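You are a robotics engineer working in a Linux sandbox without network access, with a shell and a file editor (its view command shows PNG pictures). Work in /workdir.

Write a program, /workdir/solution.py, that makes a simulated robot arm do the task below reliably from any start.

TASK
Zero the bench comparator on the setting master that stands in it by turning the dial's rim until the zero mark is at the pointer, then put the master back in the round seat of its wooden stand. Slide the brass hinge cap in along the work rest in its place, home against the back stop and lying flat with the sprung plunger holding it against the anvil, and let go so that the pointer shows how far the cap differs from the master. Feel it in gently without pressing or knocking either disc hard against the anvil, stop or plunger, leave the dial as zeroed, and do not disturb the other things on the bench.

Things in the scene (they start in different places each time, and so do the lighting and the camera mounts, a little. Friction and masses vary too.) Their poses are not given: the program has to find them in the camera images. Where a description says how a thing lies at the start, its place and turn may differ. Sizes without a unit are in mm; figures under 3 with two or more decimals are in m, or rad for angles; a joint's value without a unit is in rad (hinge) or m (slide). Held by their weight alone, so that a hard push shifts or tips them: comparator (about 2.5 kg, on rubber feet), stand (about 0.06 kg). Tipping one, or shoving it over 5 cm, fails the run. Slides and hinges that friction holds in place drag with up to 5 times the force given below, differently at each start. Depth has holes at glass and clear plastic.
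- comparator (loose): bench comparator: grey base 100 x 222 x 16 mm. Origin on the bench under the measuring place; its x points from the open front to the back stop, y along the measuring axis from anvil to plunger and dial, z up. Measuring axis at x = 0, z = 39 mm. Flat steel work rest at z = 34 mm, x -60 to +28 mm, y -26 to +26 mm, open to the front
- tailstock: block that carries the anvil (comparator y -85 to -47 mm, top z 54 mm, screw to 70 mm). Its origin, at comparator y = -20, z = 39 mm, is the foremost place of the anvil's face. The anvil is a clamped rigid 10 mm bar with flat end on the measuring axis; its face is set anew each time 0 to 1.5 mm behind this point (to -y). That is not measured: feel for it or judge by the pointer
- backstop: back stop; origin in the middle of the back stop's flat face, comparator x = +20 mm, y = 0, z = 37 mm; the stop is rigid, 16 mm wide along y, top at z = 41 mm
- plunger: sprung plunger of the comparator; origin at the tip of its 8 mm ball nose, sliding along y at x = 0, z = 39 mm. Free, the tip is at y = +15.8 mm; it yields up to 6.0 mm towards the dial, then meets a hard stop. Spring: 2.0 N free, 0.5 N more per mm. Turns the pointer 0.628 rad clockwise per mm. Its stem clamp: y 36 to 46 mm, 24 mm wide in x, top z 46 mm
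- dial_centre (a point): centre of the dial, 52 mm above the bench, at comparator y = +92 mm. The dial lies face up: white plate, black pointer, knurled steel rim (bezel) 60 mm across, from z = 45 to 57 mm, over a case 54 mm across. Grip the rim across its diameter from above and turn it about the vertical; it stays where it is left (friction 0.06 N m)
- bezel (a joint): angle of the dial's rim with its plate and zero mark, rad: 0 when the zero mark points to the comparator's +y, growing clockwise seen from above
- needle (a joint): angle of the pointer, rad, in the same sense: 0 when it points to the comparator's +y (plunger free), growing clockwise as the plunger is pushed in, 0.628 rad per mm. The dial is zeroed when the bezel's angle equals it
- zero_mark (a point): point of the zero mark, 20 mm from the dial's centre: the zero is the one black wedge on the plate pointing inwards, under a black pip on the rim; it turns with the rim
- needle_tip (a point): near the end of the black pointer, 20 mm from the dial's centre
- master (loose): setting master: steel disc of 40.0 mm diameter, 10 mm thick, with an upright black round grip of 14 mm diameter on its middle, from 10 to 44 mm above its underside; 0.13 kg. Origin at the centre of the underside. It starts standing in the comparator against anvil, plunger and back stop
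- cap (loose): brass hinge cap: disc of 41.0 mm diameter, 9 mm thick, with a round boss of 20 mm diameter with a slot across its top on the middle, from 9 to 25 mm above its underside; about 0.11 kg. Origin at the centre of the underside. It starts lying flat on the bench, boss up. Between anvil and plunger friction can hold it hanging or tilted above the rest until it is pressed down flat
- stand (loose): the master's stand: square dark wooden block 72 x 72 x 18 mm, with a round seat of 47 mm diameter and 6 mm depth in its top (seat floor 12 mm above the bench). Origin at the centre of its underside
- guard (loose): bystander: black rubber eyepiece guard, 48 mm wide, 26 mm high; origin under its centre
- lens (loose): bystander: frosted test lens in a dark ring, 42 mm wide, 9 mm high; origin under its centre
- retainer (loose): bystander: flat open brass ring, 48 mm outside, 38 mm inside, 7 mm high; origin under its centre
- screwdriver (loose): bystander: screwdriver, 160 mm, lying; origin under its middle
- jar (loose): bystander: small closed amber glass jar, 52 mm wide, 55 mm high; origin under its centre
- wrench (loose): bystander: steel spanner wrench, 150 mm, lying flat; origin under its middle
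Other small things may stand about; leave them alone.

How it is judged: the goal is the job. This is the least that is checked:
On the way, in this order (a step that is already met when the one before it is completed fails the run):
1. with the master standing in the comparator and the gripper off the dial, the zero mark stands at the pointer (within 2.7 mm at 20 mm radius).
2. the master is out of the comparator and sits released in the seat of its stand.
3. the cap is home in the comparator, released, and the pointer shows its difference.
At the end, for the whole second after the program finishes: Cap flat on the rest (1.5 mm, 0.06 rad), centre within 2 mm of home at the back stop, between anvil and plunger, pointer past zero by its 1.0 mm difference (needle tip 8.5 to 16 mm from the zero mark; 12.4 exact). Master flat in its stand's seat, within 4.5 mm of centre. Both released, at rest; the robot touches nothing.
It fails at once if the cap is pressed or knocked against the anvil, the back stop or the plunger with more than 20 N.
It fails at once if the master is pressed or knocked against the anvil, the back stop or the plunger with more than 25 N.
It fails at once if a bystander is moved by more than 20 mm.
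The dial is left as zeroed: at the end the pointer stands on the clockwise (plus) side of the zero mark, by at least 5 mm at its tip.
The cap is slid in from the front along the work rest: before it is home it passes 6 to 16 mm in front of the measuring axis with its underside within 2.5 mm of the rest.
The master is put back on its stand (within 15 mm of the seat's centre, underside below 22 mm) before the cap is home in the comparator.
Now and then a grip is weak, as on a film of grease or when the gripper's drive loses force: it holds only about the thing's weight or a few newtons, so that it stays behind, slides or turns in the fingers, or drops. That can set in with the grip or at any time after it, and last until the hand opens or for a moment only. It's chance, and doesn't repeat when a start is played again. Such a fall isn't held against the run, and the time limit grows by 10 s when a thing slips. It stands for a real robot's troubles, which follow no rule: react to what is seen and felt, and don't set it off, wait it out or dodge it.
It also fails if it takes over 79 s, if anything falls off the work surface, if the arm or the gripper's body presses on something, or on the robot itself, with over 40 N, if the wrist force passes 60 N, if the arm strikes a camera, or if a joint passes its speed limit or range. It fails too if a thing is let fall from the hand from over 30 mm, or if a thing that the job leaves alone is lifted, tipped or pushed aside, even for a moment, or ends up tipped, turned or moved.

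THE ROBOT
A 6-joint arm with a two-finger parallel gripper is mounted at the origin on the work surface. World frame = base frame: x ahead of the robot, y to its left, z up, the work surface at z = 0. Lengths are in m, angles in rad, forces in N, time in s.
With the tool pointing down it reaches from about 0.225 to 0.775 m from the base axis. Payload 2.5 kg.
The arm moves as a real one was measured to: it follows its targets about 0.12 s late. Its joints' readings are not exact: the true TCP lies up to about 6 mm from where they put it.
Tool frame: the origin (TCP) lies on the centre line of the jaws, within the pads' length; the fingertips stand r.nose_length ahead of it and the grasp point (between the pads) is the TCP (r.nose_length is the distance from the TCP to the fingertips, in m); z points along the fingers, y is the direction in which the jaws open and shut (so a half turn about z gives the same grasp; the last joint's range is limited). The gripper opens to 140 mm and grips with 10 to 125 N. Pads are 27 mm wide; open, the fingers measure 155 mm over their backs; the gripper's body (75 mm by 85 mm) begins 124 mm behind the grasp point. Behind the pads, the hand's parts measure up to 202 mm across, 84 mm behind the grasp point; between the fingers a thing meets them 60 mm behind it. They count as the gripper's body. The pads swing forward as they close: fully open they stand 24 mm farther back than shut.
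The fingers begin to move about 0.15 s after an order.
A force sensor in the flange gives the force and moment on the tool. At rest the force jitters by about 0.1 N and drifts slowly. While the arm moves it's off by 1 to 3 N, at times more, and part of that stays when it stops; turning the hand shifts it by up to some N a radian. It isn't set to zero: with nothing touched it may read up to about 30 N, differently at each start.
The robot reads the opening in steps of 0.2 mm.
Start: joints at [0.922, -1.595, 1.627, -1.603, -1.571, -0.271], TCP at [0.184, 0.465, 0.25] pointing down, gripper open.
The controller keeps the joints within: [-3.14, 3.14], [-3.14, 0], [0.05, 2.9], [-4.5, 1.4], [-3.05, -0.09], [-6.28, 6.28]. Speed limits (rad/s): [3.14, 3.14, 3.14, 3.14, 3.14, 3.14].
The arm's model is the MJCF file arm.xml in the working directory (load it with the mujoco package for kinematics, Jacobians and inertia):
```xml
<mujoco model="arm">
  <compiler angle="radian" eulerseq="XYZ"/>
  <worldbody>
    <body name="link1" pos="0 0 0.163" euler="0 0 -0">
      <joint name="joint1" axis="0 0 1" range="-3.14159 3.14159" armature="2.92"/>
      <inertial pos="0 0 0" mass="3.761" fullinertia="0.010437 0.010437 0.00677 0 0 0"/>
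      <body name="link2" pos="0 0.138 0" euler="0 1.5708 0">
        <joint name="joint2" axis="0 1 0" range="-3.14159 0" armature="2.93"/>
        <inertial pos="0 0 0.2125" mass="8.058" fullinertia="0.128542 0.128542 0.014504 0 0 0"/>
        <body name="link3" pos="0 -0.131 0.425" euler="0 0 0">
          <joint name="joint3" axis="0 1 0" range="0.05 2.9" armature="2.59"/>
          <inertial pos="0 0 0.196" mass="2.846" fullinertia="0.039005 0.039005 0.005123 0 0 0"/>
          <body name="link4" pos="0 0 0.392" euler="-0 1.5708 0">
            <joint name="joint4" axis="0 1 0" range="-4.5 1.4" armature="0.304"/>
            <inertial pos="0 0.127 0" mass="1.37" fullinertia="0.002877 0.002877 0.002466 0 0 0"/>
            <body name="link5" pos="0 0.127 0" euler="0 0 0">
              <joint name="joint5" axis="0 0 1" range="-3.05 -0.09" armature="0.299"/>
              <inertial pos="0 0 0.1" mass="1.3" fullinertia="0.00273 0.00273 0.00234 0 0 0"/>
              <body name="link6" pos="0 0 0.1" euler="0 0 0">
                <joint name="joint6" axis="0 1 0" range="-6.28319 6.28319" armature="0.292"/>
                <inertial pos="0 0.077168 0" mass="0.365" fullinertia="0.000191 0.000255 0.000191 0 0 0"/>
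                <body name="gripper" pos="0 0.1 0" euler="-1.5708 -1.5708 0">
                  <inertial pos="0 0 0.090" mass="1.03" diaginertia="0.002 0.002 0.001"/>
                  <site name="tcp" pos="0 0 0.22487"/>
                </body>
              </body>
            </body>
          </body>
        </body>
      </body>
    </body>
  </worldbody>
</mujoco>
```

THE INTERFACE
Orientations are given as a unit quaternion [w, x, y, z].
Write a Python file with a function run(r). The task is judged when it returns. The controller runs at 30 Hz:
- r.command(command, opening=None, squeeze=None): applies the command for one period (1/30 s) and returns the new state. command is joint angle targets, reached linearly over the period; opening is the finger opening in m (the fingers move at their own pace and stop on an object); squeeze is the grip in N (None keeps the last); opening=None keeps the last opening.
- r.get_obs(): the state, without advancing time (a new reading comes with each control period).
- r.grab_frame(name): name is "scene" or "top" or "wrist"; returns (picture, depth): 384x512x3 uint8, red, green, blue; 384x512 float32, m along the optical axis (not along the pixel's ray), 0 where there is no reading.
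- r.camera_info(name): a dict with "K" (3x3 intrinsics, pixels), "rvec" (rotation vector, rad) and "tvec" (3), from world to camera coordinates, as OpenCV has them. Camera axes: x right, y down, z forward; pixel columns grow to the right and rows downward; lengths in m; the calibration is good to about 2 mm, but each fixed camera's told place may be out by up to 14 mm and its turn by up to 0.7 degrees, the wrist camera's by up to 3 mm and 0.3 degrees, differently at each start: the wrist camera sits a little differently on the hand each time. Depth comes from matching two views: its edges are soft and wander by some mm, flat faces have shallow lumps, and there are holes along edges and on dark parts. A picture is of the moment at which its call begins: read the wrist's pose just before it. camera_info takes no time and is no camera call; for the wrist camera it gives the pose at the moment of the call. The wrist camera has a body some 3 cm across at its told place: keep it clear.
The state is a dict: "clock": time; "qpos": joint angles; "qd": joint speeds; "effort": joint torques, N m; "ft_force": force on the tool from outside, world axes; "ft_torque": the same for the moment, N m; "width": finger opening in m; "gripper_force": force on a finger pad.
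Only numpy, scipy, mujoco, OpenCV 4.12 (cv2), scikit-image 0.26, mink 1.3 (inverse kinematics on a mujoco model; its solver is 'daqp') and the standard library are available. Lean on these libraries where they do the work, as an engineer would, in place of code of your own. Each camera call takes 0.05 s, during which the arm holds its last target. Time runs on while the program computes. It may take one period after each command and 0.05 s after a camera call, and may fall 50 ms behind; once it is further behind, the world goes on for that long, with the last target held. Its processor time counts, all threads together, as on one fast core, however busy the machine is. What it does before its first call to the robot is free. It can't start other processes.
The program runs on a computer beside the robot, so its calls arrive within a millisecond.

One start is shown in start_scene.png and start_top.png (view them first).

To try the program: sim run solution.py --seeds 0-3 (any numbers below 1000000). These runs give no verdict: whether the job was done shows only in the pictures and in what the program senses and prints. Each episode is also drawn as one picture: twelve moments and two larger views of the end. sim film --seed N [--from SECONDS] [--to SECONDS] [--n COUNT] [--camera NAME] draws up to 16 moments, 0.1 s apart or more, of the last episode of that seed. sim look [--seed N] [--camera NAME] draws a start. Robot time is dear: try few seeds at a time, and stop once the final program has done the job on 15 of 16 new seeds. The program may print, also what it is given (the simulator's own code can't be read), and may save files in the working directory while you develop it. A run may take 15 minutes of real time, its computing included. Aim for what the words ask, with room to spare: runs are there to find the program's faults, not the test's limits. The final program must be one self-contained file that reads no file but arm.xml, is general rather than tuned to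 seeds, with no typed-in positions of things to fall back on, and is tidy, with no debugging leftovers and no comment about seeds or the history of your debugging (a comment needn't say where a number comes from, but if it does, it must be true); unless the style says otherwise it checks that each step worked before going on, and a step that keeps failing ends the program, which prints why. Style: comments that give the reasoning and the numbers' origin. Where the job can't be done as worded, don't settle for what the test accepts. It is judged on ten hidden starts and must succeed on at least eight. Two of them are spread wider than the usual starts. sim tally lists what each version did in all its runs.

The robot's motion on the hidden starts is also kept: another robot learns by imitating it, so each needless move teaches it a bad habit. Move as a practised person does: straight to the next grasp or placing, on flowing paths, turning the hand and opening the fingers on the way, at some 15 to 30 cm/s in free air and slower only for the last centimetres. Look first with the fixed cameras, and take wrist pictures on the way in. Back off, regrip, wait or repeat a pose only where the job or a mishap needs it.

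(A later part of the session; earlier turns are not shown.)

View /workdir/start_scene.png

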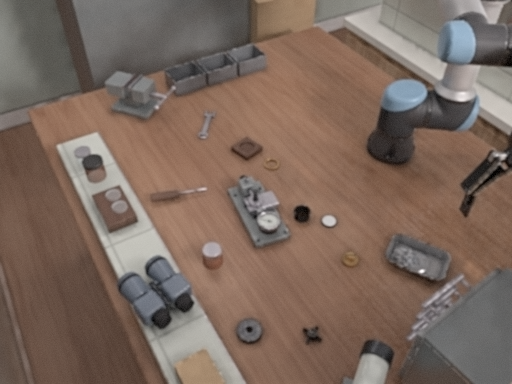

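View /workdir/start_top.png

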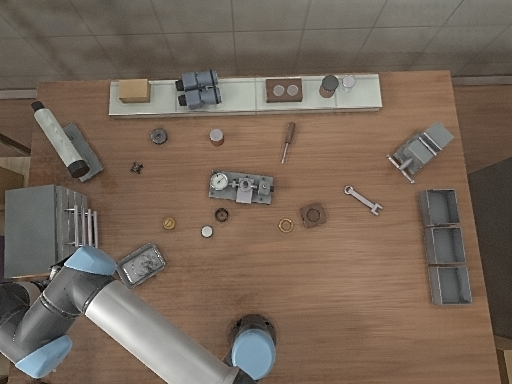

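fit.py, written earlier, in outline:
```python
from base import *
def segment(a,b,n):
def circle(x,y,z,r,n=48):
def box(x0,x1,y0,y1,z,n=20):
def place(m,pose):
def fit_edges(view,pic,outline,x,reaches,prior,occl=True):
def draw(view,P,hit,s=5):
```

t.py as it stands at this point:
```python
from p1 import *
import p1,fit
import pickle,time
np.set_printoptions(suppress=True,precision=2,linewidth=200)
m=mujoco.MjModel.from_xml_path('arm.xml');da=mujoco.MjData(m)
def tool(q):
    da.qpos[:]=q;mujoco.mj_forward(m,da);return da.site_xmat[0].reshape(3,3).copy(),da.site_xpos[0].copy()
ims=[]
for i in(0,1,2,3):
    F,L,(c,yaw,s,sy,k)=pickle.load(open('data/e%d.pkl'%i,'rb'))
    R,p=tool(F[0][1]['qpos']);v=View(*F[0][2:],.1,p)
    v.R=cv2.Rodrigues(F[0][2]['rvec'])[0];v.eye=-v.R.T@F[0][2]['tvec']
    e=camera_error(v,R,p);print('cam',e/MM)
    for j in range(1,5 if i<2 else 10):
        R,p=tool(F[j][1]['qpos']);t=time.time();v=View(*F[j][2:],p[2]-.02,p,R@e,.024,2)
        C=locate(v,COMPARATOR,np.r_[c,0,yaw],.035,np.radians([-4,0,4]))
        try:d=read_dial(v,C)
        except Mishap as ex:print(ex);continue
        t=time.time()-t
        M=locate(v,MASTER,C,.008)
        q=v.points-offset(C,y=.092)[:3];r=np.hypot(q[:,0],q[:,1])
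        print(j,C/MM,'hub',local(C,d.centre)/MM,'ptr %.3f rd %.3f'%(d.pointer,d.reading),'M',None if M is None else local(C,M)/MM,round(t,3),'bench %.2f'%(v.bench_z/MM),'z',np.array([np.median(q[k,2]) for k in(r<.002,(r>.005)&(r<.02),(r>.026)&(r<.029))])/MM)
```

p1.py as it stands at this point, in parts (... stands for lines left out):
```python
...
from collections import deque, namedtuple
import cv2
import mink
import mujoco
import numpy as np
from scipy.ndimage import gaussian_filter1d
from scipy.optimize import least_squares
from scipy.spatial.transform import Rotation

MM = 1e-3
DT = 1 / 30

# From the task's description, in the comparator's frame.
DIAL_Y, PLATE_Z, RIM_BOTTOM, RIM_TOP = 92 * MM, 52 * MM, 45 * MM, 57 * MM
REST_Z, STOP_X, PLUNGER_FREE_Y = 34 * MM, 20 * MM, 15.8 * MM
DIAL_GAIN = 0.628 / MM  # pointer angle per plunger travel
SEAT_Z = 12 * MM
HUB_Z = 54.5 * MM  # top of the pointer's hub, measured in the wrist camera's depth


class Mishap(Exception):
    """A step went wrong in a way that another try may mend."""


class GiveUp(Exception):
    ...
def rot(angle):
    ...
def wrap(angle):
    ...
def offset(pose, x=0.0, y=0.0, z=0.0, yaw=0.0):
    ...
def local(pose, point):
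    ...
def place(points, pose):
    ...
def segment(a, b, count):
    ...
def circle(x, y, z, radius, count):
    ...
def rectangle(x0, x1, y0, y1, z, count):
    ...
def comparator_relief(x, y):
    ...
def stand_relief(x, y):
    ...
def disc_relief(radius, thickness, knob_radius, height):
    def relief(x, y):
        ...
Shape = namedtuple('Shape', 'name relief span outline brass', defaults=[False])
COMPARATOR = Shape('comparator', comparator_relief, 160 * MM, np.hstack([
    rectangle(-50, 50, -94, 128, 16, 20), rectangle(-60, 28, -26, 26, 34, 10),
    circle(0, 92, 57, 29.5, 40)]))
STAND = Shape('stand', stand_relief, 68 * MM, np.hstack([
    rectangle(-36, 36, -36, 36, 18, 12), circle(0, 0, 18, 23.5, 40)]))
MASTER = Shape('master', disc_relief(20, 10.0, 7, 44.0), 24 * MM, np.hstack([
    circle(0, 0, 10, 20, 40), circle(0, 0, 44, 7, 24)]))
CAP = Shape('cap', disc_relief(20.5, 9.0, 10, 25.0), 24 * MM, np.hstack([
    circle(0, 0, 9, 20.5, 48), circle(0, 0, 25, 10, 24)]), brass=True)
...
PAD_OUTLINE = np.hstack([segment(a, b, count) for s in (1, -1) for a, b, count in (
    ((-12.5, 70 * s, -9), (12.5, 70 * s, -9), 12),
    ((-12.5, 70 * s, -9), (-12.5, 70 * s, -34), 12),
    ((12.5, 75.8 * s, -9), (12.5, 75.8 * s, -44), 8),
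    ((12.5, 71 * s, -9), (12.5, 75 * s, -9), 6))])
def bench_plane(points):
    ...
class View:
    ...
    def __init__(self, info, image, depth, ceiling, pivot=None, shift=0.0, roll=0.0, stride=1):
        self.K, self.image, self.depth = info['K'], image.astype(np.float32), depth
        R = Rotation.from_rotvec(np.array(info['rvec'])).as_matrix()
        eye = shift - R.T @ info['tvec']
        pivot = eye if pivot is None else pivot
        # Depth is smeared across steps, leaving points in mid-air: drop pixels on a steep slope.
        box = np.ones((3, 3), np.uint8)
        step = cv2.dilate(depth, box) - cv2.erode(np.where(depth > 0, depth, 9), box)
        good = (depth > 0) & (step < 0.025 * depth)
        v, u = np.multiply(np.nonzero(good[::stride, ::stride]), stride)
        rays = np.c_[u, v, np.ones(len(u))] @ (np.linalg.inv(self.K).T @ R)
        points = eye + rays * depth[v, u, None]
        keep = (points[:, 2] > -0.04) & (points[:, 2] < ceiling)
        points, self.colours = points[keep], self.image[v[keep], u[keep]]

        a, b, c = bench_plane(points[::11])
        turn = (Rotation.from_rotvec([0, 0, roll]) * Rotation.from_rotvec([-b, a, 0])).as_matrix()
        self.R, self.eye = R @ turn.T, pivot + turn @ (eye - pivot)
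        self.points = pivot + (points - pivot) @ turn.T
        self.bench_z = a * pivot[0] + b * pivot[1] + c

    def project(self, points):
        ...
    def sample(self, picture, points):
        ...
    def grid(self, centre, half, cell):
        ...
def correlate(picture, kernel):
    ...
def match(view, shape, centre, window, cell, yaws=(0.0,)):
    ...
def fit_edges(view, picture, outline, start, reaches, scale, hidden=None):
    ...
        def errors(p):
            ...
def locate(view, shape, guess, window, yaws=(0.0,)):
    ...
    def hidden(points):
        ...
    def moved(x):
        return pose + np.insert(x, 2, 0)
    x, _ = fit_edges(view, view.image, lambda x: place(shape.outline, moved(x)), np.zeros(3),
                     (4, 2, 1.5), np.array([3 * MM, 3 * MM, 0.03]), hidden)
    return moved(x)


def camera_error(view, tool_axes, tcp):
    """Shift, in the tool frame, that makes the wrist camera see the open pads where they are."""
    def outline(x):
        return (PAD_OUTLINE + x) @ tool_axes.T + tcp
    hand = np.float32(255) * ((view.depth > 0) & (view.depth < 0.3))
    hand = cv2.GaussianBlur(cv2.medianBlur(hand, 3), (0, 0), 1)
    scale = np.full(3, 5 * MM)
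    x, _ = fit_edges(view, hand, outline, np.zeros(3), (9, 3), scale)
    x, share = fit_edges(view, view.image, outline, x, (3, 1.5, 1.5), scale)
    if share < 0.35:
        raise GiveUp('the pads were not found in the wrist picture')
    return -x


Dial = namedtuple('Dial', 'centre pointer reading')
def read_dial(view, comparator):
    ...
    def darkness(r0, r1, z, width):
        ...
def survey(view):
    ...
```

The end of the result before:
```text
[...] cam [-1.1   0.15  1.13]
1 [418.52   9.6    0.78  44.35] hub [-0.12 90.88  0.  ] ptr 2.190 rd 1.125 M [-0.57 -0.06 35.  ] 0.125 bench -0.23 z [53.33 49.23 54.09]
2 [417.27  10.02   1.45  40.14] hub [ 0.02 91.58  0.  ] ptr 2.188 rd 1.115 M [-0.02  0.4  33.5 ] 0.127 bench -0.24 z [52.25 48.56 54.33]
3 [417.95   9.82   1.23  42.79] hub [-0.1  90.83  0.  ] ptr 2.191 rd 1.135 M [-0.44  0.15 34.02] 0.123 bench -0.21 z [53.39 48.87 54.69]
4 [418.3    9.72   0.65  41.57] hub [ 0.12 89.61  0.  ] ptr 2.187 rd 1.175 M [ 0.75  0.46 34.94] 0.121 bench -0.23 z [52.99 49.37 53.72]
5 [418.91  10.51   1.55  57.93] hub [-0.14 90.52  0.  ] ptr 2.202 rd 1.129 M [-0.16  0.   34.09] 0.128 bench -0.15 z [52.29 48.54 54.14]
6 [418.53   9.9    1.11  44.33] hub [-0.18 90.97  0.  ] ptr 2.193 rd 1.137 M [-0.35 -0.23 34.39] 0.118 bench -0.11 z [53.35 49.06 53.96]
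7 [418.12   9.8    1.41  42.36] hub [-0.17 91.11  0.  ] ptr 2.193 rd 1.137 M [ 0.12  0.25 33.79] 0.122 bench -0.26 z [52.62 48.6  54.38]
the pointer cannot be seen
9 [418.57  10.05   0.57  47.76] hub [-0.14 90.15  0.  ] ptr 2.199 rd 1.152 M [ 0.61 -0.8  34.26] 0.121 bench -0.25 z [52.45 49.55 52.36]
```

```bash
cd /workdir; python - <<'E'
s=open('p1.py').read()
s=s.replace('''DIAL_Y, PLATE_Z, RIM_BOTTOM, RIM_TOP = 92 * MM, 52 * MM, 45 * MM, 57 * MM''','''DIAL_Y, POINTER_Z, RIM_BOTTOM, RIM_TOP = 92 * MM, 52 * MM, 45 * MM, 57 * MM''')
s=s.replace("HUB_Z = 54.5 * MM  # top of the pointer's hub, measured in the wrist camera's depth","PLATE_Z = 49.5 * MM  # the dial's plate, measured in the wrist camera's depth").replace("HUB_Z","POINTER_Z")
s=s.replace('''def camera_error(view, tool_axes, tcp):
    """Shift, in the tool frame, that makes the wrist camera see the open pads where they are."""
    def outline(x):
        return (PAD_OUTLINE + x) @ tool_axes.T + tcp
''','''def camera_error(view, tool_axes, tcp):
    """Shift, in the tool frame, that makes the wrist camera see the open pads where they are."""
    def outline(x):
        return (PAD_OUTLINE + x) @ (view.turn @ tool_axes).T + tcp
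''')
s=s.replace('''        self.R, self.eye = R @ turn.T, pivot + turn @ (eye - pivot)''','''        self.turn, self.R, self.eye = turn, R @ turn.T, pivot + turn @ (eye - pivot)''')
open('p1.py','w').write(s)
E
cat > p2.py <<'E'


# ---------------------------------------------------------------- the arm

# The hand is really turned this far anticlockwise of where the joints put it. Measured by
# matching the bench's grain between wrist pictures (0.022 to 0.028 rad, depending on the start).
HAND_ROLL = 0.024
CRUISE = 0.28  # m/s in free air
TURN_RATE = 1.2  # rad/s
BUMP_FORCE = 25.0  # N; an unplanned touch, well under the 40 N and 60 N limits


class Arm:
    """Moves the downward-pointing hand by adding up smooth strokes, so that they blend."""

    def __init__(self, robot):
        model = mujoco.MjModel.from_xml_path('arm.xml')
        self.commanded, self.measured = mink.Configuration(model), mink.Configuration(model)
        self.task = mink.FrameTask('tcp', 'site', position_cost=1.0, orientation_cost=1.0)
        self.robot, self.obs = robot, robot.get_obs()
        self.commanded.update(self.obs['qpos'])
        self.pose = self.actual()  # the last commanded pose
        self.plan = np.zeros((0, 4))  # pose increments still to come, one per period
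        self.opening, self.squeeze = self.obs['width'], None
        self.held_width = None
        self.forces = deque([self.obs['ft_force']], maxlen=4)
        self.tare()
        self.camera_shift = np.zeros(3)
        self.camera_shift = camera_error(self.look(), *self.tool())

    def tool(self):
        """The tool's axes and the TCP, by the joints' readings."""
        self.measured.update(self.obs['qpos'])
        frame = self.measured.get_transform_frame_to_world('tcp', 'site')
        return frame.rotation().as_matrix(), frame.translation()

    def actual(self):
        axes, tcp = self.tool()
        return np.r_[tcp, np.arctan2(axes[1, 0], axes[0, 0]) + HAND_ROLL]

    def goal(self):
        return self.pose + self.plan.sum(axis=0)

    def nose(self, opening):
        """How far the fingertips stand below the TCP. They swing on an arc that is level when
        shut, and lose 24 mm at the full 140 mm."""
        return self.robot.nose_length - 24 * MM * (opening / 0.14) ** 2.4

    def look(self, ceiling=None):
        self.obs = self.robot.get_obs()
        axes, tcp = self.tool()
        info = self.robot.camera_info('wrist')
        if ceiling is None:
            ceiling = tcp[2] - self.nose(self.obs['width']) - 3 * MM
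        return View(info, *self.robot.grab_frame('wrist'), ceiling, tcp,
                    axes @ self.camera_shift, HAND_ROLL, stride=2)

    def tare(self):
        """The force sensor wanders with every move, so it is zeroed just before each touch."""
        self.force_zero = np.mean(self.forces, axis=0)

    def force(self):
        return self.obs['ft_force'] - self.force_zero

    def tick(self, nudge=0.0):
        """One control period: the plan's next increment plus the nudge."""
        self.pose = self.pose + self.plan[:1].sum(axis=0) + nudge
        self.plan = self.plan[1:]
        down = mink.SO3.from_rpy_radians(np.pi, 0, self.pose[3] - HAND_ROLL)
        self.task.set_target(mink.SE3.from_rotation_and_translation(down, self.pose[:3]))
        for _ in range(2):
            step = mink.solve_ik(self.commanded, [self.task], 1.0, 'daqp', damping=1e-6)
            self.commanded.integrate_inplace(step, 1.0)
        self.obs = self.robot.command(self.commanded.q, self.opening, self.squeeze)
        self.forces.append(self.obs['ft_force'])
        if self.held_width and self.obs['width'] < self.held_width - 4 * MM:
            self.held_width = None
            raise Mishap('it slipped out of the fingers')
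        if np.linalg.norm(self.force()) > BUMP_FORCE:
            self.halt()
            self.tare()
            raise Mishap('the hand met something')

    def halt(self):
        """Stop where the arm is, not where the command has run ahead to."""
        self.plan = self.plan[:0]
        self.pose = np.r_[self.actual()[:3], self.pose[3]]

    def shift(self, delta, speed=CRUISE, ramp=0.45, delay=0.0):
        """Add a stroke at a steady speed with smooth ends."""
        steady = max(np.linalg.norm(delta[:3]) / speed, abs(delta[3]) / TURN_RATE)
        profile = np.convolve(np.ones(int(steady / DT) + 1), np.hanning(round(ramp / DT) + 2)[1:-1])
        stroke = np.outer(np.r_[np.zeros(round(delay / DT)), profile / profile.sum()], delta)
        plan = np.zeros((max(len(stroke), len(self.plan)), 4))
        plan[:len(stroke)] += stroke
        plan[:len(self.plan)] += self.plan
        self.plan = plan

    def glide(self, goal, **timing):
        self.shift(goal - self.goal(), **timing)

    def aim(self, goal, **timing):
        """Glide sideways to above the goal, leaving the height as planned."""
        self.shift((goal - self.goal()) * [1, 1, 0, 1], **timing)

    def to_height(self, z, **timing):
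        self.shift(np.array([0, 0, z - self.goal()[2], 0]), **timing)

    def run(self, within=0.0):
        """Follow the plan to its end, or until no more than this far sideways from its end."""
        while len(self.plan) and not np.hypot(*self.plan[:, :2].sum(axis=0)) < within:
            self.tick()

    def run_to_height(self, z):
        side = np.sign(z - self.pose[2])
        while len(self.plan) and side * (z - self.pose[2]) > 0:
            self.tick()

    def wait(self, seconds):
        for _ in range(round(seconds / DT)):
            self.tick()

    def grip(self, width, squeeze):
        """Close on a thing of this width, easing the fingers in so that they do not knock it."""
        self.squeeze = squeeze
        self.tare()
        for _ in range(45):
            self.opening = max(self.opening - 2.0 * MM, width - 10 * MM)
            self.tick()
            if self.obs['gripper_force'] > 0.7 * squeeze:
                break
        if abs(self.obs['width'] - width) > 3 * MM:
            raise Mishap(f"the fingers closed to {self.obs['width'] / MM:.0f} mm")
        self.opening, self.held_width = width - 10 * MM, self.obs['width']

    def release(self, opening):
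        """Open, and return as soon as the pads are clear."""
        clear = min(self.obs['width'] + 5 * MM, opening - MM)
        self.opening, self.held_width = opening, None
        for _ in range(30):
            if self.obs['width'] >= clear:
                break
            self.tick()

    def feel(self, direction, reach, force, speed, steer=lambda: 0.0):
        """Creep along a direction until it pushes back with this force; False if it never does."""
        start, step = self.goal(), np.r_[direction, 0]
        while (self.pose - start) @ step < reach:
            push = -self.force() @ direction
            if push > force:
                self.plan = self.plan[:0]
                self.pose = self.pose + step * ((self.actual() - self.pose) @ step)
                return True
            self.tick(step * speed * DT + steer())
        return False


# ---------------------------------------------------------------- the job

DOWN = np.array([0.0, 0.0, -1.0])
TRIES = 4
# thickness: of the disc; knob, top: diameter and height of what the fingers take hold of.
Part = namedtuple('Part', 'shape thickness knob top')
MASTER_PART = Part(MASTER, 10 * MM, 14 * MM, 44 * MM)
CAP_PART = Part(CAP, 9 * MM, 20 * MM, 25 * MM)
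TIP_GAP = 3 * MM  # fingertips above a disc: twice the error in height seen between pictures
DISC_OPENING, DIAL_OPENING = 36 * MM, 74 * MM
DISC_SQUEEZE, DIAL_SQUEEZE = 25.0, 40.0


def give(force, slack, gain):
    """This period's step away from a force, for what it exceeds the slack by (gain: m/s per N)."""
    return (force - np.clip(force, -slack, slack)) * gain * DT


class Job:
    def __init__(self, robot):
        self.robot = robot
        self.find_things()
        self.arm = Arm(robot)

    def fixed_view(self, name):
        # Nothing to be found is taller than 78 mm; the ceiling keeps the robot itself out.
        return View(self.robot.camera_info(name), *self.robot.grab_frame(name), ceiling=0.13)

    def find_things(self):
        self.plan_view = self.fixed_view('top')
        poses = survey(self.plan_view)
        if any(pose is None for pose in poses):
            poses = [b if a is None else a for a, b in zip(poses, survey(self.fixed_view('scene')))]
        if any(pose is None for pose in poses):
            raise GiveUp('the fixed cameras do not show the comparator, the stand and the cap')
        self.comparator, self.stand, self.cap = poses
        self.plan_origin = self.comparator

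    def clear_height(self, goal):
        """A height that clears all that the top camera saw on the way to the goal."""
        start = self.arm.pose[:2]
        points = self.plan_view.points
        points = points[np.hypot(*(points[:, :2] - self.plan_origin[:2]).T) > 25 * MM]  # the master
        xy = points[:, :2] + (self.comparator - self.plan_origin)[:2] - start
        way = goal[:2] - start
        along = np.clip(xy @ way / max(way @ way, 1e-9), 0, 1)
        near = np.hypot(*(xy - along[:, None] * way).T) < 45 * MM
        top = points[near, 2].max(initial=0) - self.plan_view.bench_z
        return self.comparator[2] + top + 15 * MM

    def retry(self, step, what):
        for _ in range(TRIES):
            try:
                return step()
            except Mishap as mishap:
                print(f'{what}: {mishap}')
                raise GiveUp('dev')
        raise GiveUp(f'{what} failed {TRIES} times')

    def see_comparator(self, view, window=4 * MM, yaws=(0.0,)):
        pose = locate(view, COMPARATOR, self.comparator, window, yaws)
        if pose is None:
            raise Mishap('the comparator is not where it was expected')
        self.comparator = pose

    def zero_dial(self):
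        arm = self.arm
        nose = arm.nose(2 * 30 * MM)

        def above_dial(tips, turn):
            return offset(self.comparator, y=DIAL_Y, z=tips + nose, yaw=np.clip(turn, -1.3, 1.3))
        arm.opening = DIAL_OPENING
        arm.glide(above_dial(0.1, 0.6), ramp=0.6)
        arm.run(within=0.1)
        view = arm.look()
        self.see_comparator(view, 35 * MM, np.radians([-4, 0, 4]))
        shift = (self.comparator - self.plan_origin) * [1, 1, 1, 0]
        self.stand, self.cap = self.stand + shift, self.cap + shift
        dial = read_dial(view, self.comparator)
        arm.aim(above_dial(0, dial.reading))
        arm.run(within=25 * MM)
        arm.to_height(above_dial(RIM_TOP + 12 * MM, 0)[2])
        arm.run(within=3 * MM)
        view = arm.look()
        self.see_comparator(view)
        dial = read_dial(view, self.comparator)
        print('dial', dial, local(self.comparator, dial.centre) / MM)
        arm.aim(above_dial(0, dial.reading), ramp=0.25)
        arm.to_height(above_dial(RIM_BOTTOM + 3 * MM, 0)[2], speed=0.08, ramp=0.35)
        arm.tare()
        arm.run()
        arm.grip(60 * MM, DIAL_SQUEEZE)
        for _ in range(3):
            arm.shift(np.array([0, 0, 0, -dial.reading]), ramp=0.4)
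            for _ in range(len(arm.plan) + 5):
                arm.tick(np.r_[give(arm.force()[:2], 3.0, 0.3 * MM), 0, 0])
            dial = read_dial(arm.look(ceiling=0.06), self.comparator)
            print('dial', dial)
            if abs(dial.reading) < 0.05:
                break
        arm.release(DIAL_OPENING)
        self.master = offset(self.comparator, y=dial.pointer / DIAL_GAIN - 3.5 * MM, z=REST_Z)
        self.home_y = local(self.comparator, self.master)[1]

    def over(self, part, pose, lift=0.0):
        """The hand's pose when it holds a part that stands at this pose."""
        z = pose[2] + part.thickness + TIP_GAP + self.arm.nose(part.knob) + lift
        return np.r_[pose[:2], z, self.comparator[3]]

    def stow_master(self):
        arm, part = self.arm, MASTER_PART
        arm.glide(np.r_[arm.goal()[:2], self.over(part, self.master, 45 * MM)[2], arm.goal()[3]])
        arm.run_to_height(self.comparator[2] + RIM_TOP + arm.nose(0) + 2 * MM)
        arm.aim(self.over(part, self.master))
        arm.opening = DISC_OPENING
        arm.run(within=8 * MM)
        view = arm.look()
        self.see_comparator(view)
        print('dial', read_dial(view, self.comparator))
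        seen = locate(view, MASTER, self.master, 6 * MM)
        print('master', self.home_y / MM, None if seen is None else local(self.comparator, seen) / MM)
        self.master = offset(self.comparator, y=self.home_y, z=REST_Z)
        arm.aim(offset(self.over(part, self.master), y=0.5 * MM), ramp=0.3)
        arm.to_height(self.over(part, self.master)[2], speed=0.12)
        arm.tare()
        arm.run()
        arm.grip(part.knob, DISC_SQUEEZE)

        seat = offset(self.stand, z=SEAT_Z)
        carry = self.over(part, np.r_[0, 0, self.clear_height(seat)])[2]
        arm.shift(offset(arm.goal(), x=-18 * MM, z=0.5 * MM) - arm.goal(), speed=0.06, ramp=0.3)
        arm.run(within=7 * MM)
        arm.to_height(carry)
        arm.run_to_height(carry - 15 * MM)
        arm.aim(self.over(part, seat))
        for distance in (90 * MM, 25 * MM):
            arm.run(within=distance)
            view = arm.look(ceiling=self.stand[2] + 35 * MM)
            seen = locate(view, STAND, self.stand, 20 * MM, np.radians([-8, 0, 8]))
            print('stand', None if seen is None else (seen - self.stand) / MM)
            if seen is not None:
                self.stand = seen
                arm.aim(self.over(part, self.stand), ramp=0.35)
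        seat = offset(self.stand, z=SEAT_Z)
        arm.to_height(self.over(part, seat, 3 * MM)[2], speed=0.15)
        arm.run_to_height(self.over(part, seat, 12 * MM)[2])
        arm.tare()
        arm.run()
        ok = arm.feel(DOWN, 6 * MM, 3.5, 8 * MM)
        print('seat', ok, (arm.pose - self.over(part, seat)) / MM)
        arm.release(DISC_OPENING)
        arm.to_height(self.over(part, seat, 50 * MM)[2])
        arm.run_to_height(self.over(part, seat, 36 * MM)[2])
        seen = locate(arm.look(), MASTER, seat, 8 * MM)
        print('seated', None if seen is None else local(seat, seen) / MM)

    def gauge_cap(self):
        arm, part = self.arm, CAP_PART
        high = self.clear_height(self.cap) + arm.nose(0)
        arm.to_height(max(high, arm.goal()[2]))
        arm.aim(self.over(part, self.cap))
        for distance in (80 * MM, 10 * MM):
            arm.run(within=distance)
            seen = locate(arm.look(), CAP, self.cap, 20 * MM)
            print('cap', None if seen is None else (seen - self.cap) / MM)
            if seen is not None:
                self.cap = seen
                arm.aim(self.over(part, self.cap), ramp=0.35)
        arm.to_height(self.over(part, self.cap)[2], speed=0.15)
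        arm.tare()
        arm.run()
        arm.grip(part.knob, DISC_SQUEEZE)

        def on_rest(x):
            return offset(self.comparator, x=x, y=self.home_y + 1.0 * MM, z=REST_Z)
        carry = self.over(part, np.r_[0, 0, self.clear_height(on_rest(-34 * MM))])[2]
        arm.to_height(carry)
        arm.run_to_height(carry - 25 * MM)
        arm.aim(self.over(part, on_rest(-34 * MM)))
        arm.run(within=12 * MM)
        old = self.comparator
        self.see_comparator(arm.look(ceiling=0.06))
        print('comp', local(old, self.comparator) / MM, self.comparator[3] - old[3])
        arm.aim(self.over(part, on_rest(-34 * MM)), ramp=0.3)
        arm.to_height(self.over(part, on_rest(0), 2.5 * MM)[2], speed=0.12)
        arm.run_to_height(self.over(part, on_rest(0), 6 * MM)[2])
        arm.tare()
        arm.run()
        ok = arm.feel(DOWN, 6 * MM, 3.5, 8 * MM)
        print('rest', ok, local(self.over(part, on_rest(0)), arm.pose) / MM, arm.obs['clock'])
        arm.shift(np.array([0, 0, 0.5 * MM, 0]), ramp=0.1)
        arm.wait(0.2)
        arm.tare()
        ahead, left = np.eye(3)[:2, :2] @ rot(self.comparator[3]).T
        ahead, left = np.r_[ahead, 0], np.r_[left, 0]

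        def steer():
            return np.r_[left, 0] * give(arm.force() @ left + 2.0, 4.0, 0.3 * MM)
        arm.aim(self.over(part, on_rest(-3 * MM)), speed=0.025, ramp=0.3)
        while len(arm.plan):
            arm.tick(steer())
        ok = arm.feel(ahead, 6 * MM, 5.0, 3 * MM, steer)
        print('stop', ok, local(self.over(part, on_rest(0)), arm.pose) / MM, arm.obs['clock'])
        ok = arm.feel(DOWN, 3 * MM, 5.0, 4 * MM, steer)
        print('down', ok, local(self.over(part, on_rest(0)), arm.pose) / MM, arm.obs['clock'])
        arm.wait(0.2)
        arm.release(DISC_OPENING)
        arm.to_height(arm.goal()[2] + 50 * MM)
        arm.run()
        view = arm.look()
        self.see_comparator(view)
        seen = locate(view, CAP, on_rest(0), 8 * MM)
        print('end', read_dial(view, self.comparator), None if seen is None else local(self.comparator, seen) / MM)


def run(r):
    try:
        job = Job(r)
        job.retry(job.zero_dial, 'zeroing the dial')
        job.retry(job.stow_master, 'stowing the master')
        job.retry(job.gauge_cap, 'gauging the cap')
    except GiveUp as reason:
        print(f'Stopped: {reason}')
E
cat > rec.py <<'E'


import pickle, os, time, traceback
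np.set_printoptions(suppress=True, precision=3, linewidth=200)
_run = run
LOG = {'ticks': [], 'frames': []}
_tick = Arm.tick
def _t(self, *a, **k):
    try:
        _tick(self, *a, **k)
    finally:
        o = self.obs
        LOG['ticks'].append(np.r_[o['clock'], self.pose, self.actual(), self.force(), o['ft_torque'], o['width'], o['gripper_force'], self.opening, o['ft_force']])
Arm.tick = _t
class Rec:
    def __init__(s, r): s.r = r
    def __getattr__(s, n): return getattr(s.r, n)
    def grab_frame(s, n):
        o, i = s.r.get_obs(), s.r.camera_info(n)
        f = s.r.grab_frame(n)
        LOG['frames'].append((n, o, i) + tuple(f))
        return f
def run(r):
    try:
        _run(Rec(r))
    except Exception:
        print(traceback.format_exc())
    name = 'data/r%d.pkl' % (time.time() * 10 % 1e6)
    print(name)
    pickle.dump(LOG, open(name, 'wb'))
E
cat > mk.sh <<'E'
cat p1.py p2.py > solution.py; cat solution.py rec.py > dev.py
E
sh mk.sh; sim run dev.py --seeds 1
```

```text
seed 1: ran (24.52 s, 0.17 s of it while the program computed)
  peaks (forces smoothed over 0.04 s; joint_speed as a share of its limit): {'wrist_N': 13.5, 'joint_speed': 0.38}
  printed:
    dial Dial(centre=array([ 0.551,  0.176, -0.001,  0.233]), pointer=np.float64(1.99326372611411), reading=np.float64(0.8326197735378811)) [-0.812 91.89   0.   ]
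    dial Dial(centre=array([ 0.549,  0.176, -0.001,  0.233]), pointer=np.float64(1.9985093883549492), reading=np.float64(0.02628733360135671))
    dial Dial(centre=array([0.55 , 0.176, 0.   , 0.234]), pointer=np.float64(2.0001200123123577), reading=np.float64(0.01044466503882191))
    master -0.31766020962586916 [-0.599  0.09  33.035]
    stand [  0.006   8.974   0.643 -32.63 ]
    stand [ -0.237  -0.241  -0.273 -10.275]
    seat True [-0.    -0.     1.315  0.   ]
    seated None
    cap [ 5.381  4.604  0.401 -3.951]
    cap [ 0.375 -0.701  0.355 -5.709]
    comp [-0.649  0.462  0.048] -0.0028060033340786827
    rest True [-34.      0.     -0.672] 18.8167
    stop True [-0.052 -0.    -0.172] 21.8167
    down True [-0.052  0.001 -0.634] 22.05
    end Dial(centre=array([0.55 , 0.177, 0.   , 0.23 ]), pointer=np.float64(2.604679679130789), reading=np.float64(0.6062776855972816)) [-0.417  1.183 34.307]
    data/r168789.pkl
seed 1 drawn, picture: /workdir/pics/film_17_1.png
1 run
```

View /workdir/pics/film_17_1.png

```bash
cd /workdir; cat > pl.py <<'E'
import pickle,sys,cv2,numpy as np
from fit import tile
G=pickle.load(open('data/r%s.pkl'%sys.argv[1],'rb'));L=np.array(G['ticks'])
t0,t1=(float(sys.argv[2]),float(sys.argv[3])) if len(sys.argv)>2 else (0,99)
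v=np.r_[0,np.linalg.norm(np.diff(L[:,5:8],axis=0),axis=1)/np.diff(L[:,0])]
k=(L[:,0]>=t0)&(L[:,0]<=t1);L=L[k];v=v[k];t=L[:,0]
c,s=np.cos(L[:,8]),np.sin(L[:,8]);F=L[:,9:12];Fh=np.c_[c*F[:,0]+s*F[:,1],c*F[:,1]-s*F[:,0],F[:,2]]
P=[('speed',v[:,None]),('z',L[:,[3,7]]*1e3),('F hand xyz',Fh),('width',L[:,[15,17]]*1e3),('gripF',L[:,[16]]),('yaw',L[:,[4,8]])]
W=1800;out=[]
for n,Y in P:
    H=300 if n[0]=='F' else 150
    im=np.full((H,W,3),255,np.uint8);a,b=Y.min(),Y.max()+1e-9
    X=lambda x:(60+(x-t[0])/(t[-1]-t[0])*(W-70))
    for x in np.arange(np.ceil(t[0]),t[-1]):cv2.line(im,(int(X(x)),0),(int(X(x)),H),(225,)*3);cv2.putText(im,'%d'%x,(int(X(x)),H-2),0,.4,(0,0,0))
    for y in (np.arange(np.ceil(a/2)*2,b,2) if n[0]=='F' else np.linspace(a,b,4)):yy=int(H-12-(y-a)/(b-a)*(H-24));cv2.line(im,(50,yy),(W,yy),(225,)*3);cv2.putText(im,'%.3g'%y,(0,yy+4),0,.4,(0,0,0))
    for y,col in zip(Y.T,[(0,0,255),(0,160,0),(255,0,0)]):cv2.polylines(im,[np.c_[X(t),H-12-(y-a)/(b-a)*(H-24)].astype(np.int32)],False,col,1,cv2.LINE_AA)
    cv2.putText(im,n,(70,14),0,.5,(0,0,0));out.append(im)
cv2.imwrite('a.png',np.vstack(out))
ims=[]
for f in G['frames']:
    if f[0]=='wrist' and t0<=f[1]['clock']<=t1:
        im=f[3][60:340,110:460,::-1].copy();cv2.putText(im,'%.1f'%f[1]['clock'],(2,18),0,.6,(255,0,0),2);ims.append(im)
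if ims:cv2.imwrite('b.png',tile(ims,5))
E
python pl.py 168789
```

View /workdir/a.png

View /workdir/b.png

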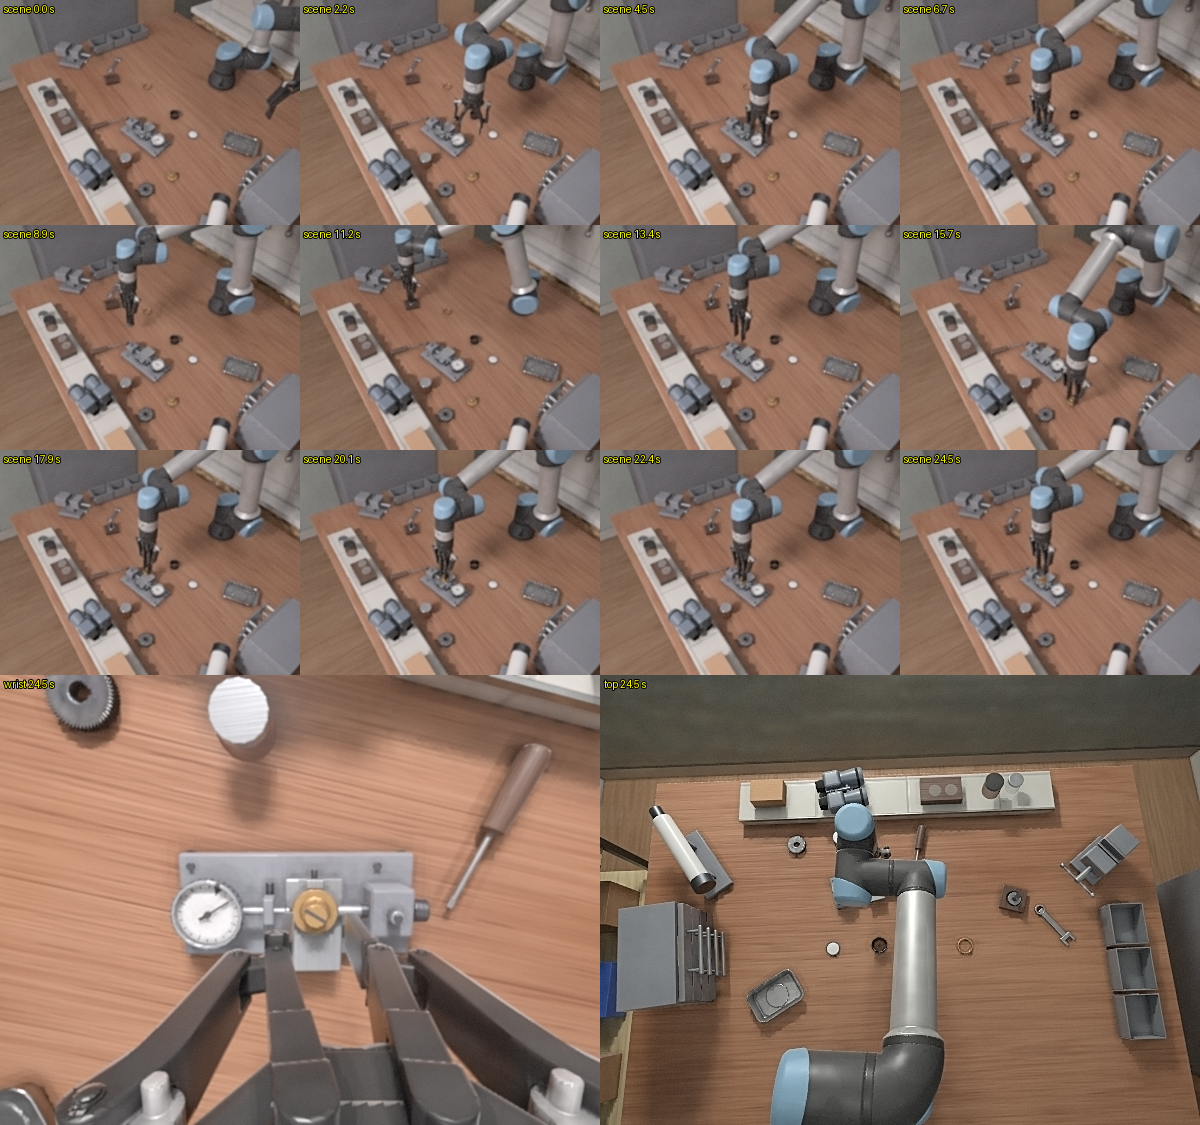

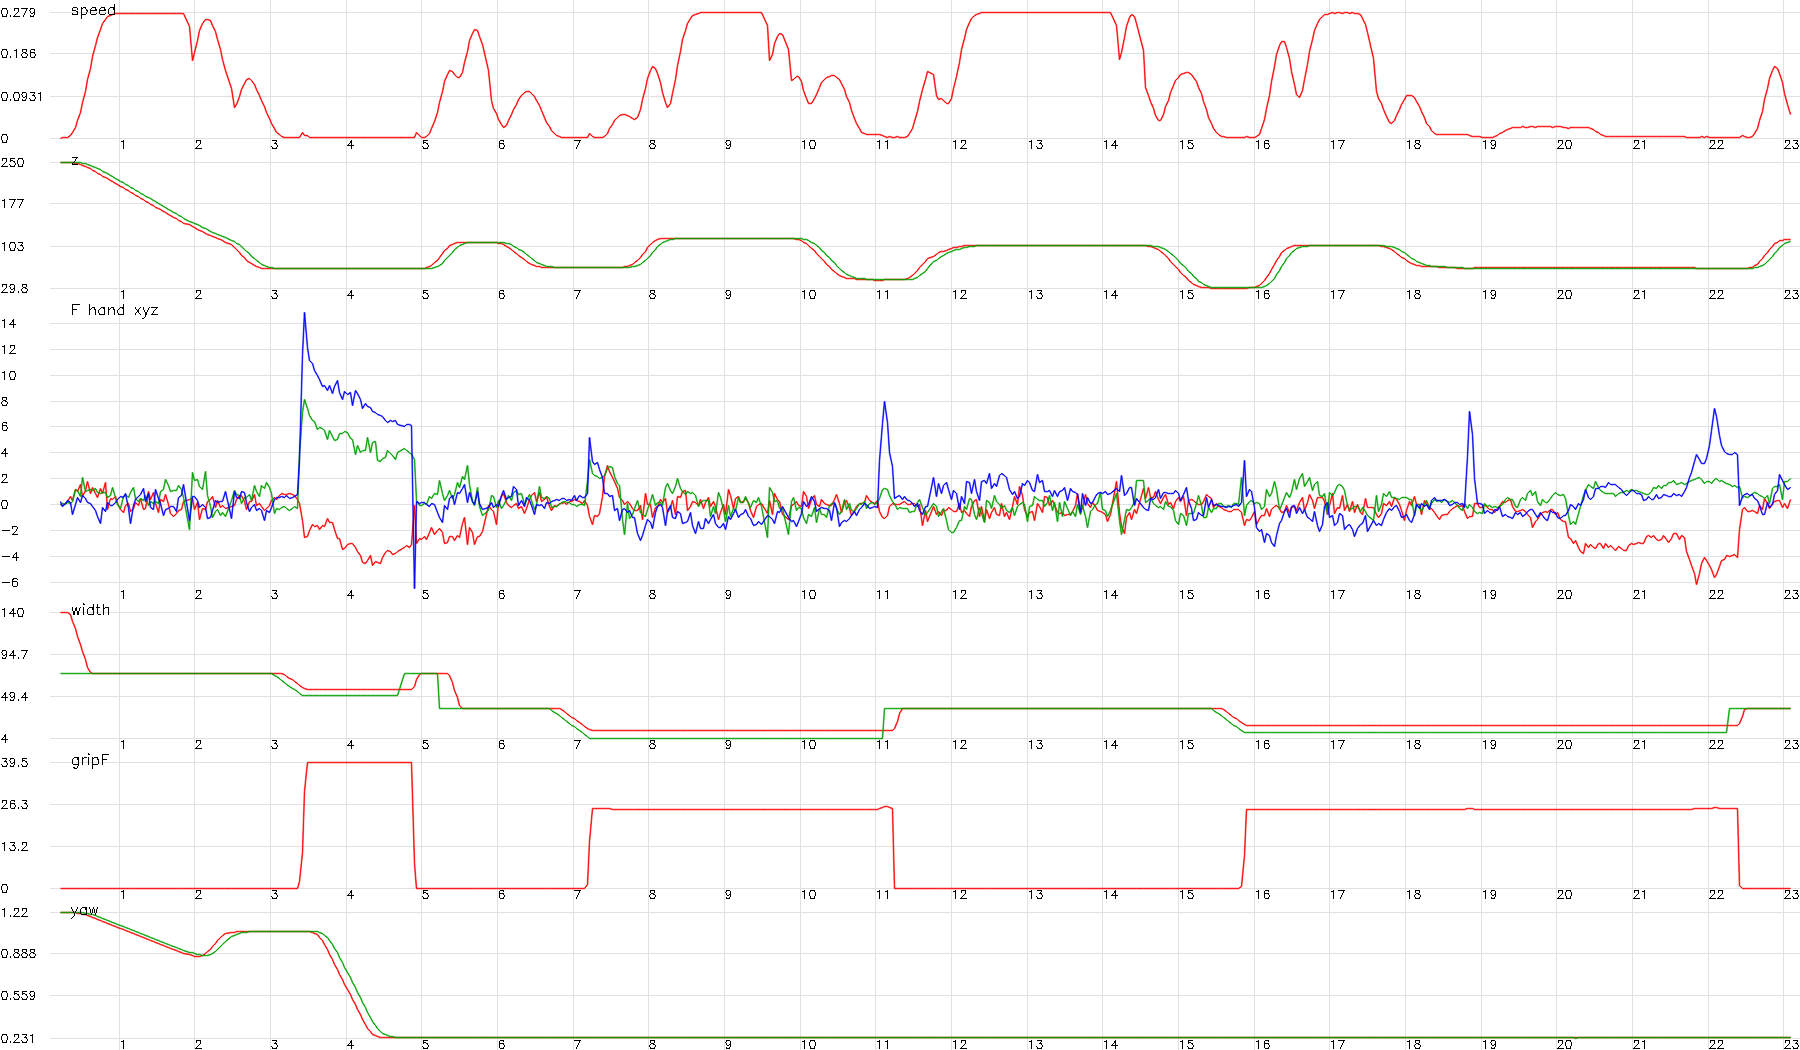

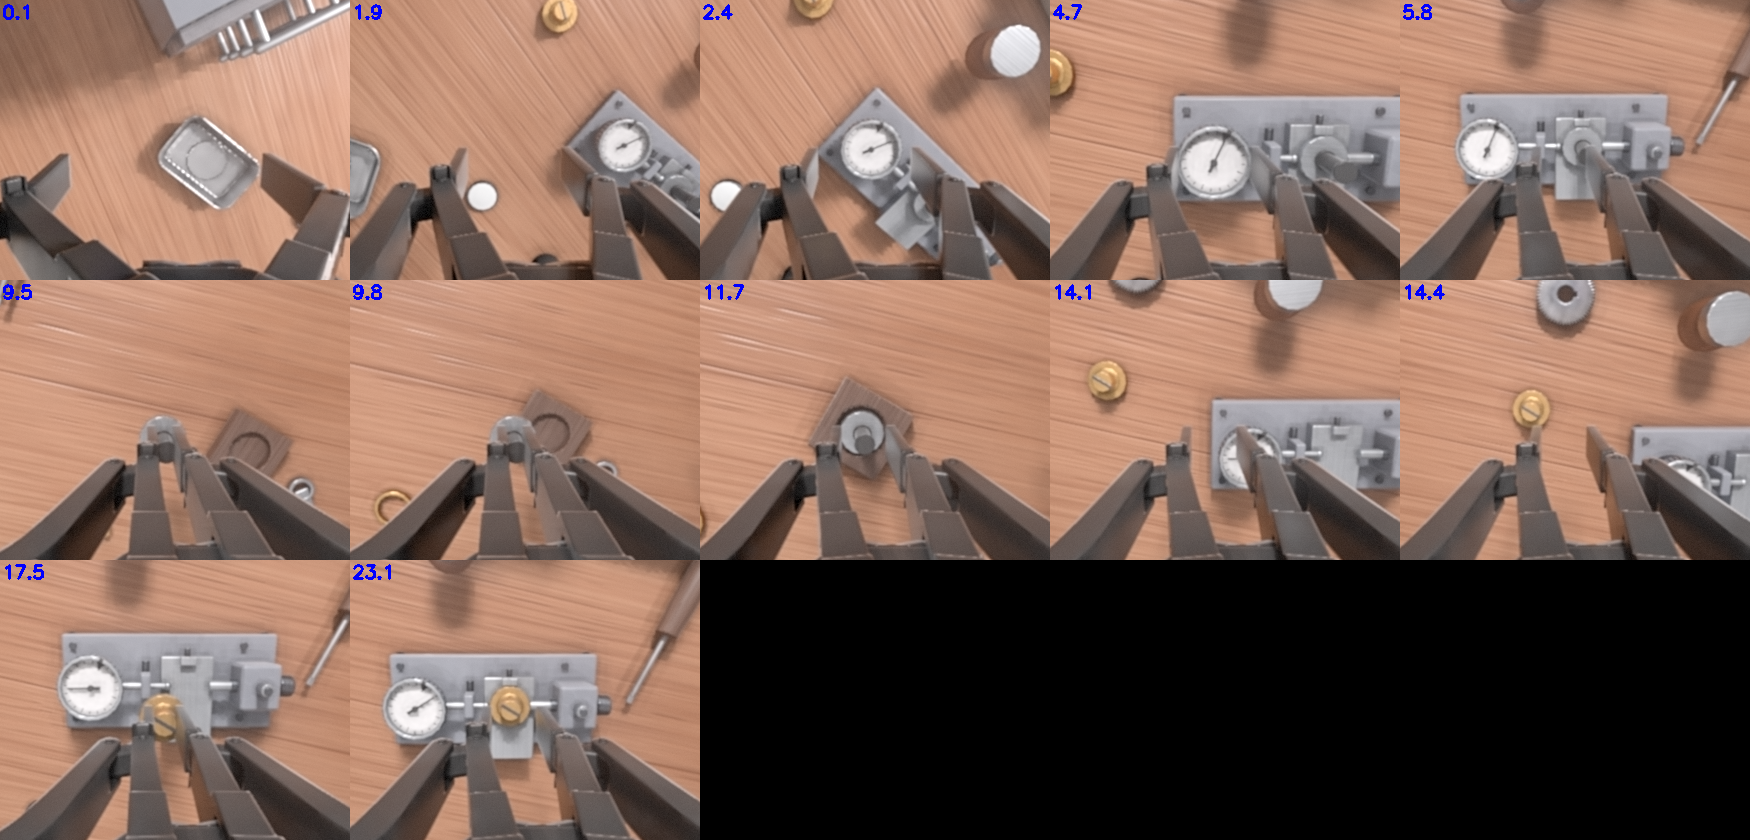

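```bash
cd /workdir; cat > t.py <<'E'
from solution import *
import pickle,fit
np.set_printoptions(suppress=True,precision=2,linewidth=200)
m=mujoco.MjModel.from_xml_path('arm.xml');da=mujoco.MjData(m)
def tool(q):
    da.qpos[:]=q;mujoco.mj_forward(m,da);return da.site_xmat[0].reshape(3,3).copy(),da.site_xpos[0].copy()
G=pickle.load(open('data/r168789.pkl','rb'));F=[f for f in G['frames'] if f[0]=='wrist']
R,p=tool(F[0][1]['qpos']);e=camera_error(View(*F[0][2:],.1,p),R,p)
ims=[]
for f in F[1:]:
    R,p=tool(f[1]['qpos']);v=View(*f[2:],p[2]-.022,p,R@e,.024,2)
    print(round(f[1]['clock'],1),[(None if a is None else a[:3]/MM,round(float(b),2)) for a,b in(match(v,S,p,.15,.002) for S in(MASTER,CAP))])
    if f[1]['width']<.025:
        v=View(*f[2:],p[2]+.02,p,R@e,.024,1);T=(v.points-p)@v.turn@R/MM
        im=np.full((500,900,3),255,np.uint8)
        for x,y,z in T[(abs(T[:,1])<6)&(abs(T[:,0])<40)&(T[:,2]<60)]:cv2.circle(im,(int(200+x*6),int(130+z*6)),1,(0,0,255),-1)
        for x,y,z in T[(abs(T[:,1])<35)&(abs(T[:,0])<35)&(T[:,2]<30)]:cv2.circle(im,(int(680+x*6),int(250+y*6)),1,(255,0,0) if z>20 else (0,160,0) if z>10 else (0,0,0),-1)
        for k in range(-20,60,10):cv2.line(im,(0,130+k*6),(440,130+k*6),(200,)*3);cv2.putText(im,str(k),(0,130+k*6),0,.4,0);cv2.line(im,(200+6*k,0),(200+6*k,500),(200,)*3)
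        ims.append(im)
cv2.imwrite('a.png',fit.tile(ims,2))
E
python t.py
```

View /workdir/a.png

```text
1.9 [(array([586.75, 335.11,  -1.78]), 0.29), (array([586.75, 335.11,  -1.  ]), 0.06)]
2.4 [(array([587.46, 335.27,  -1.93]), 0.28), (array([587.46, 335.27,  -0.71]), 0.06)]
4.7 [(array([510.57, 136.82,  -7.29]), 0.55), (array([586.57, 326.82,  -3.21]), 0.95)]
5.8 [(array([571.41,  86.81,  33.95]), 0.18), (array([571.41,  86.81,  33.79]), 0.96)]
9.5 [(array([ 494.36, -372.09,    0.35]), 0.78), (array([ 494.36, -372.09,    1.61]), 1.73)]
9.8 [(array([ 481.05, -426.26,   -9.78]), 0.67), (array([ 383.05, -194.26,  -10.18]), 1.34)]
11.7 [(array([ 508.47, -345.06,    9.18]), 0.7), (array([ 504.47, -345.06,   11.09]), 0.82)]
14.1 [(array([587.01, 333.73,  -2.54]), 0.27), (array([587.01, 333.73,  -1.44]), 0.09)]
14.4 [(array([587.11, 334.81,  -2.37]), 0.3), (array([587.11, 334.81,  -1.25]), 0.08)]
17.5 [(array([584.98,  20.85,  43.59]), 0.42), (array([532.98, 196.85,  39.08]), 1.14)]
23.1 [(array([571.85,  87.49,  32.66]), 0.32), (array([571.85,  87.49,  33.8 ]), 0.1)]
```

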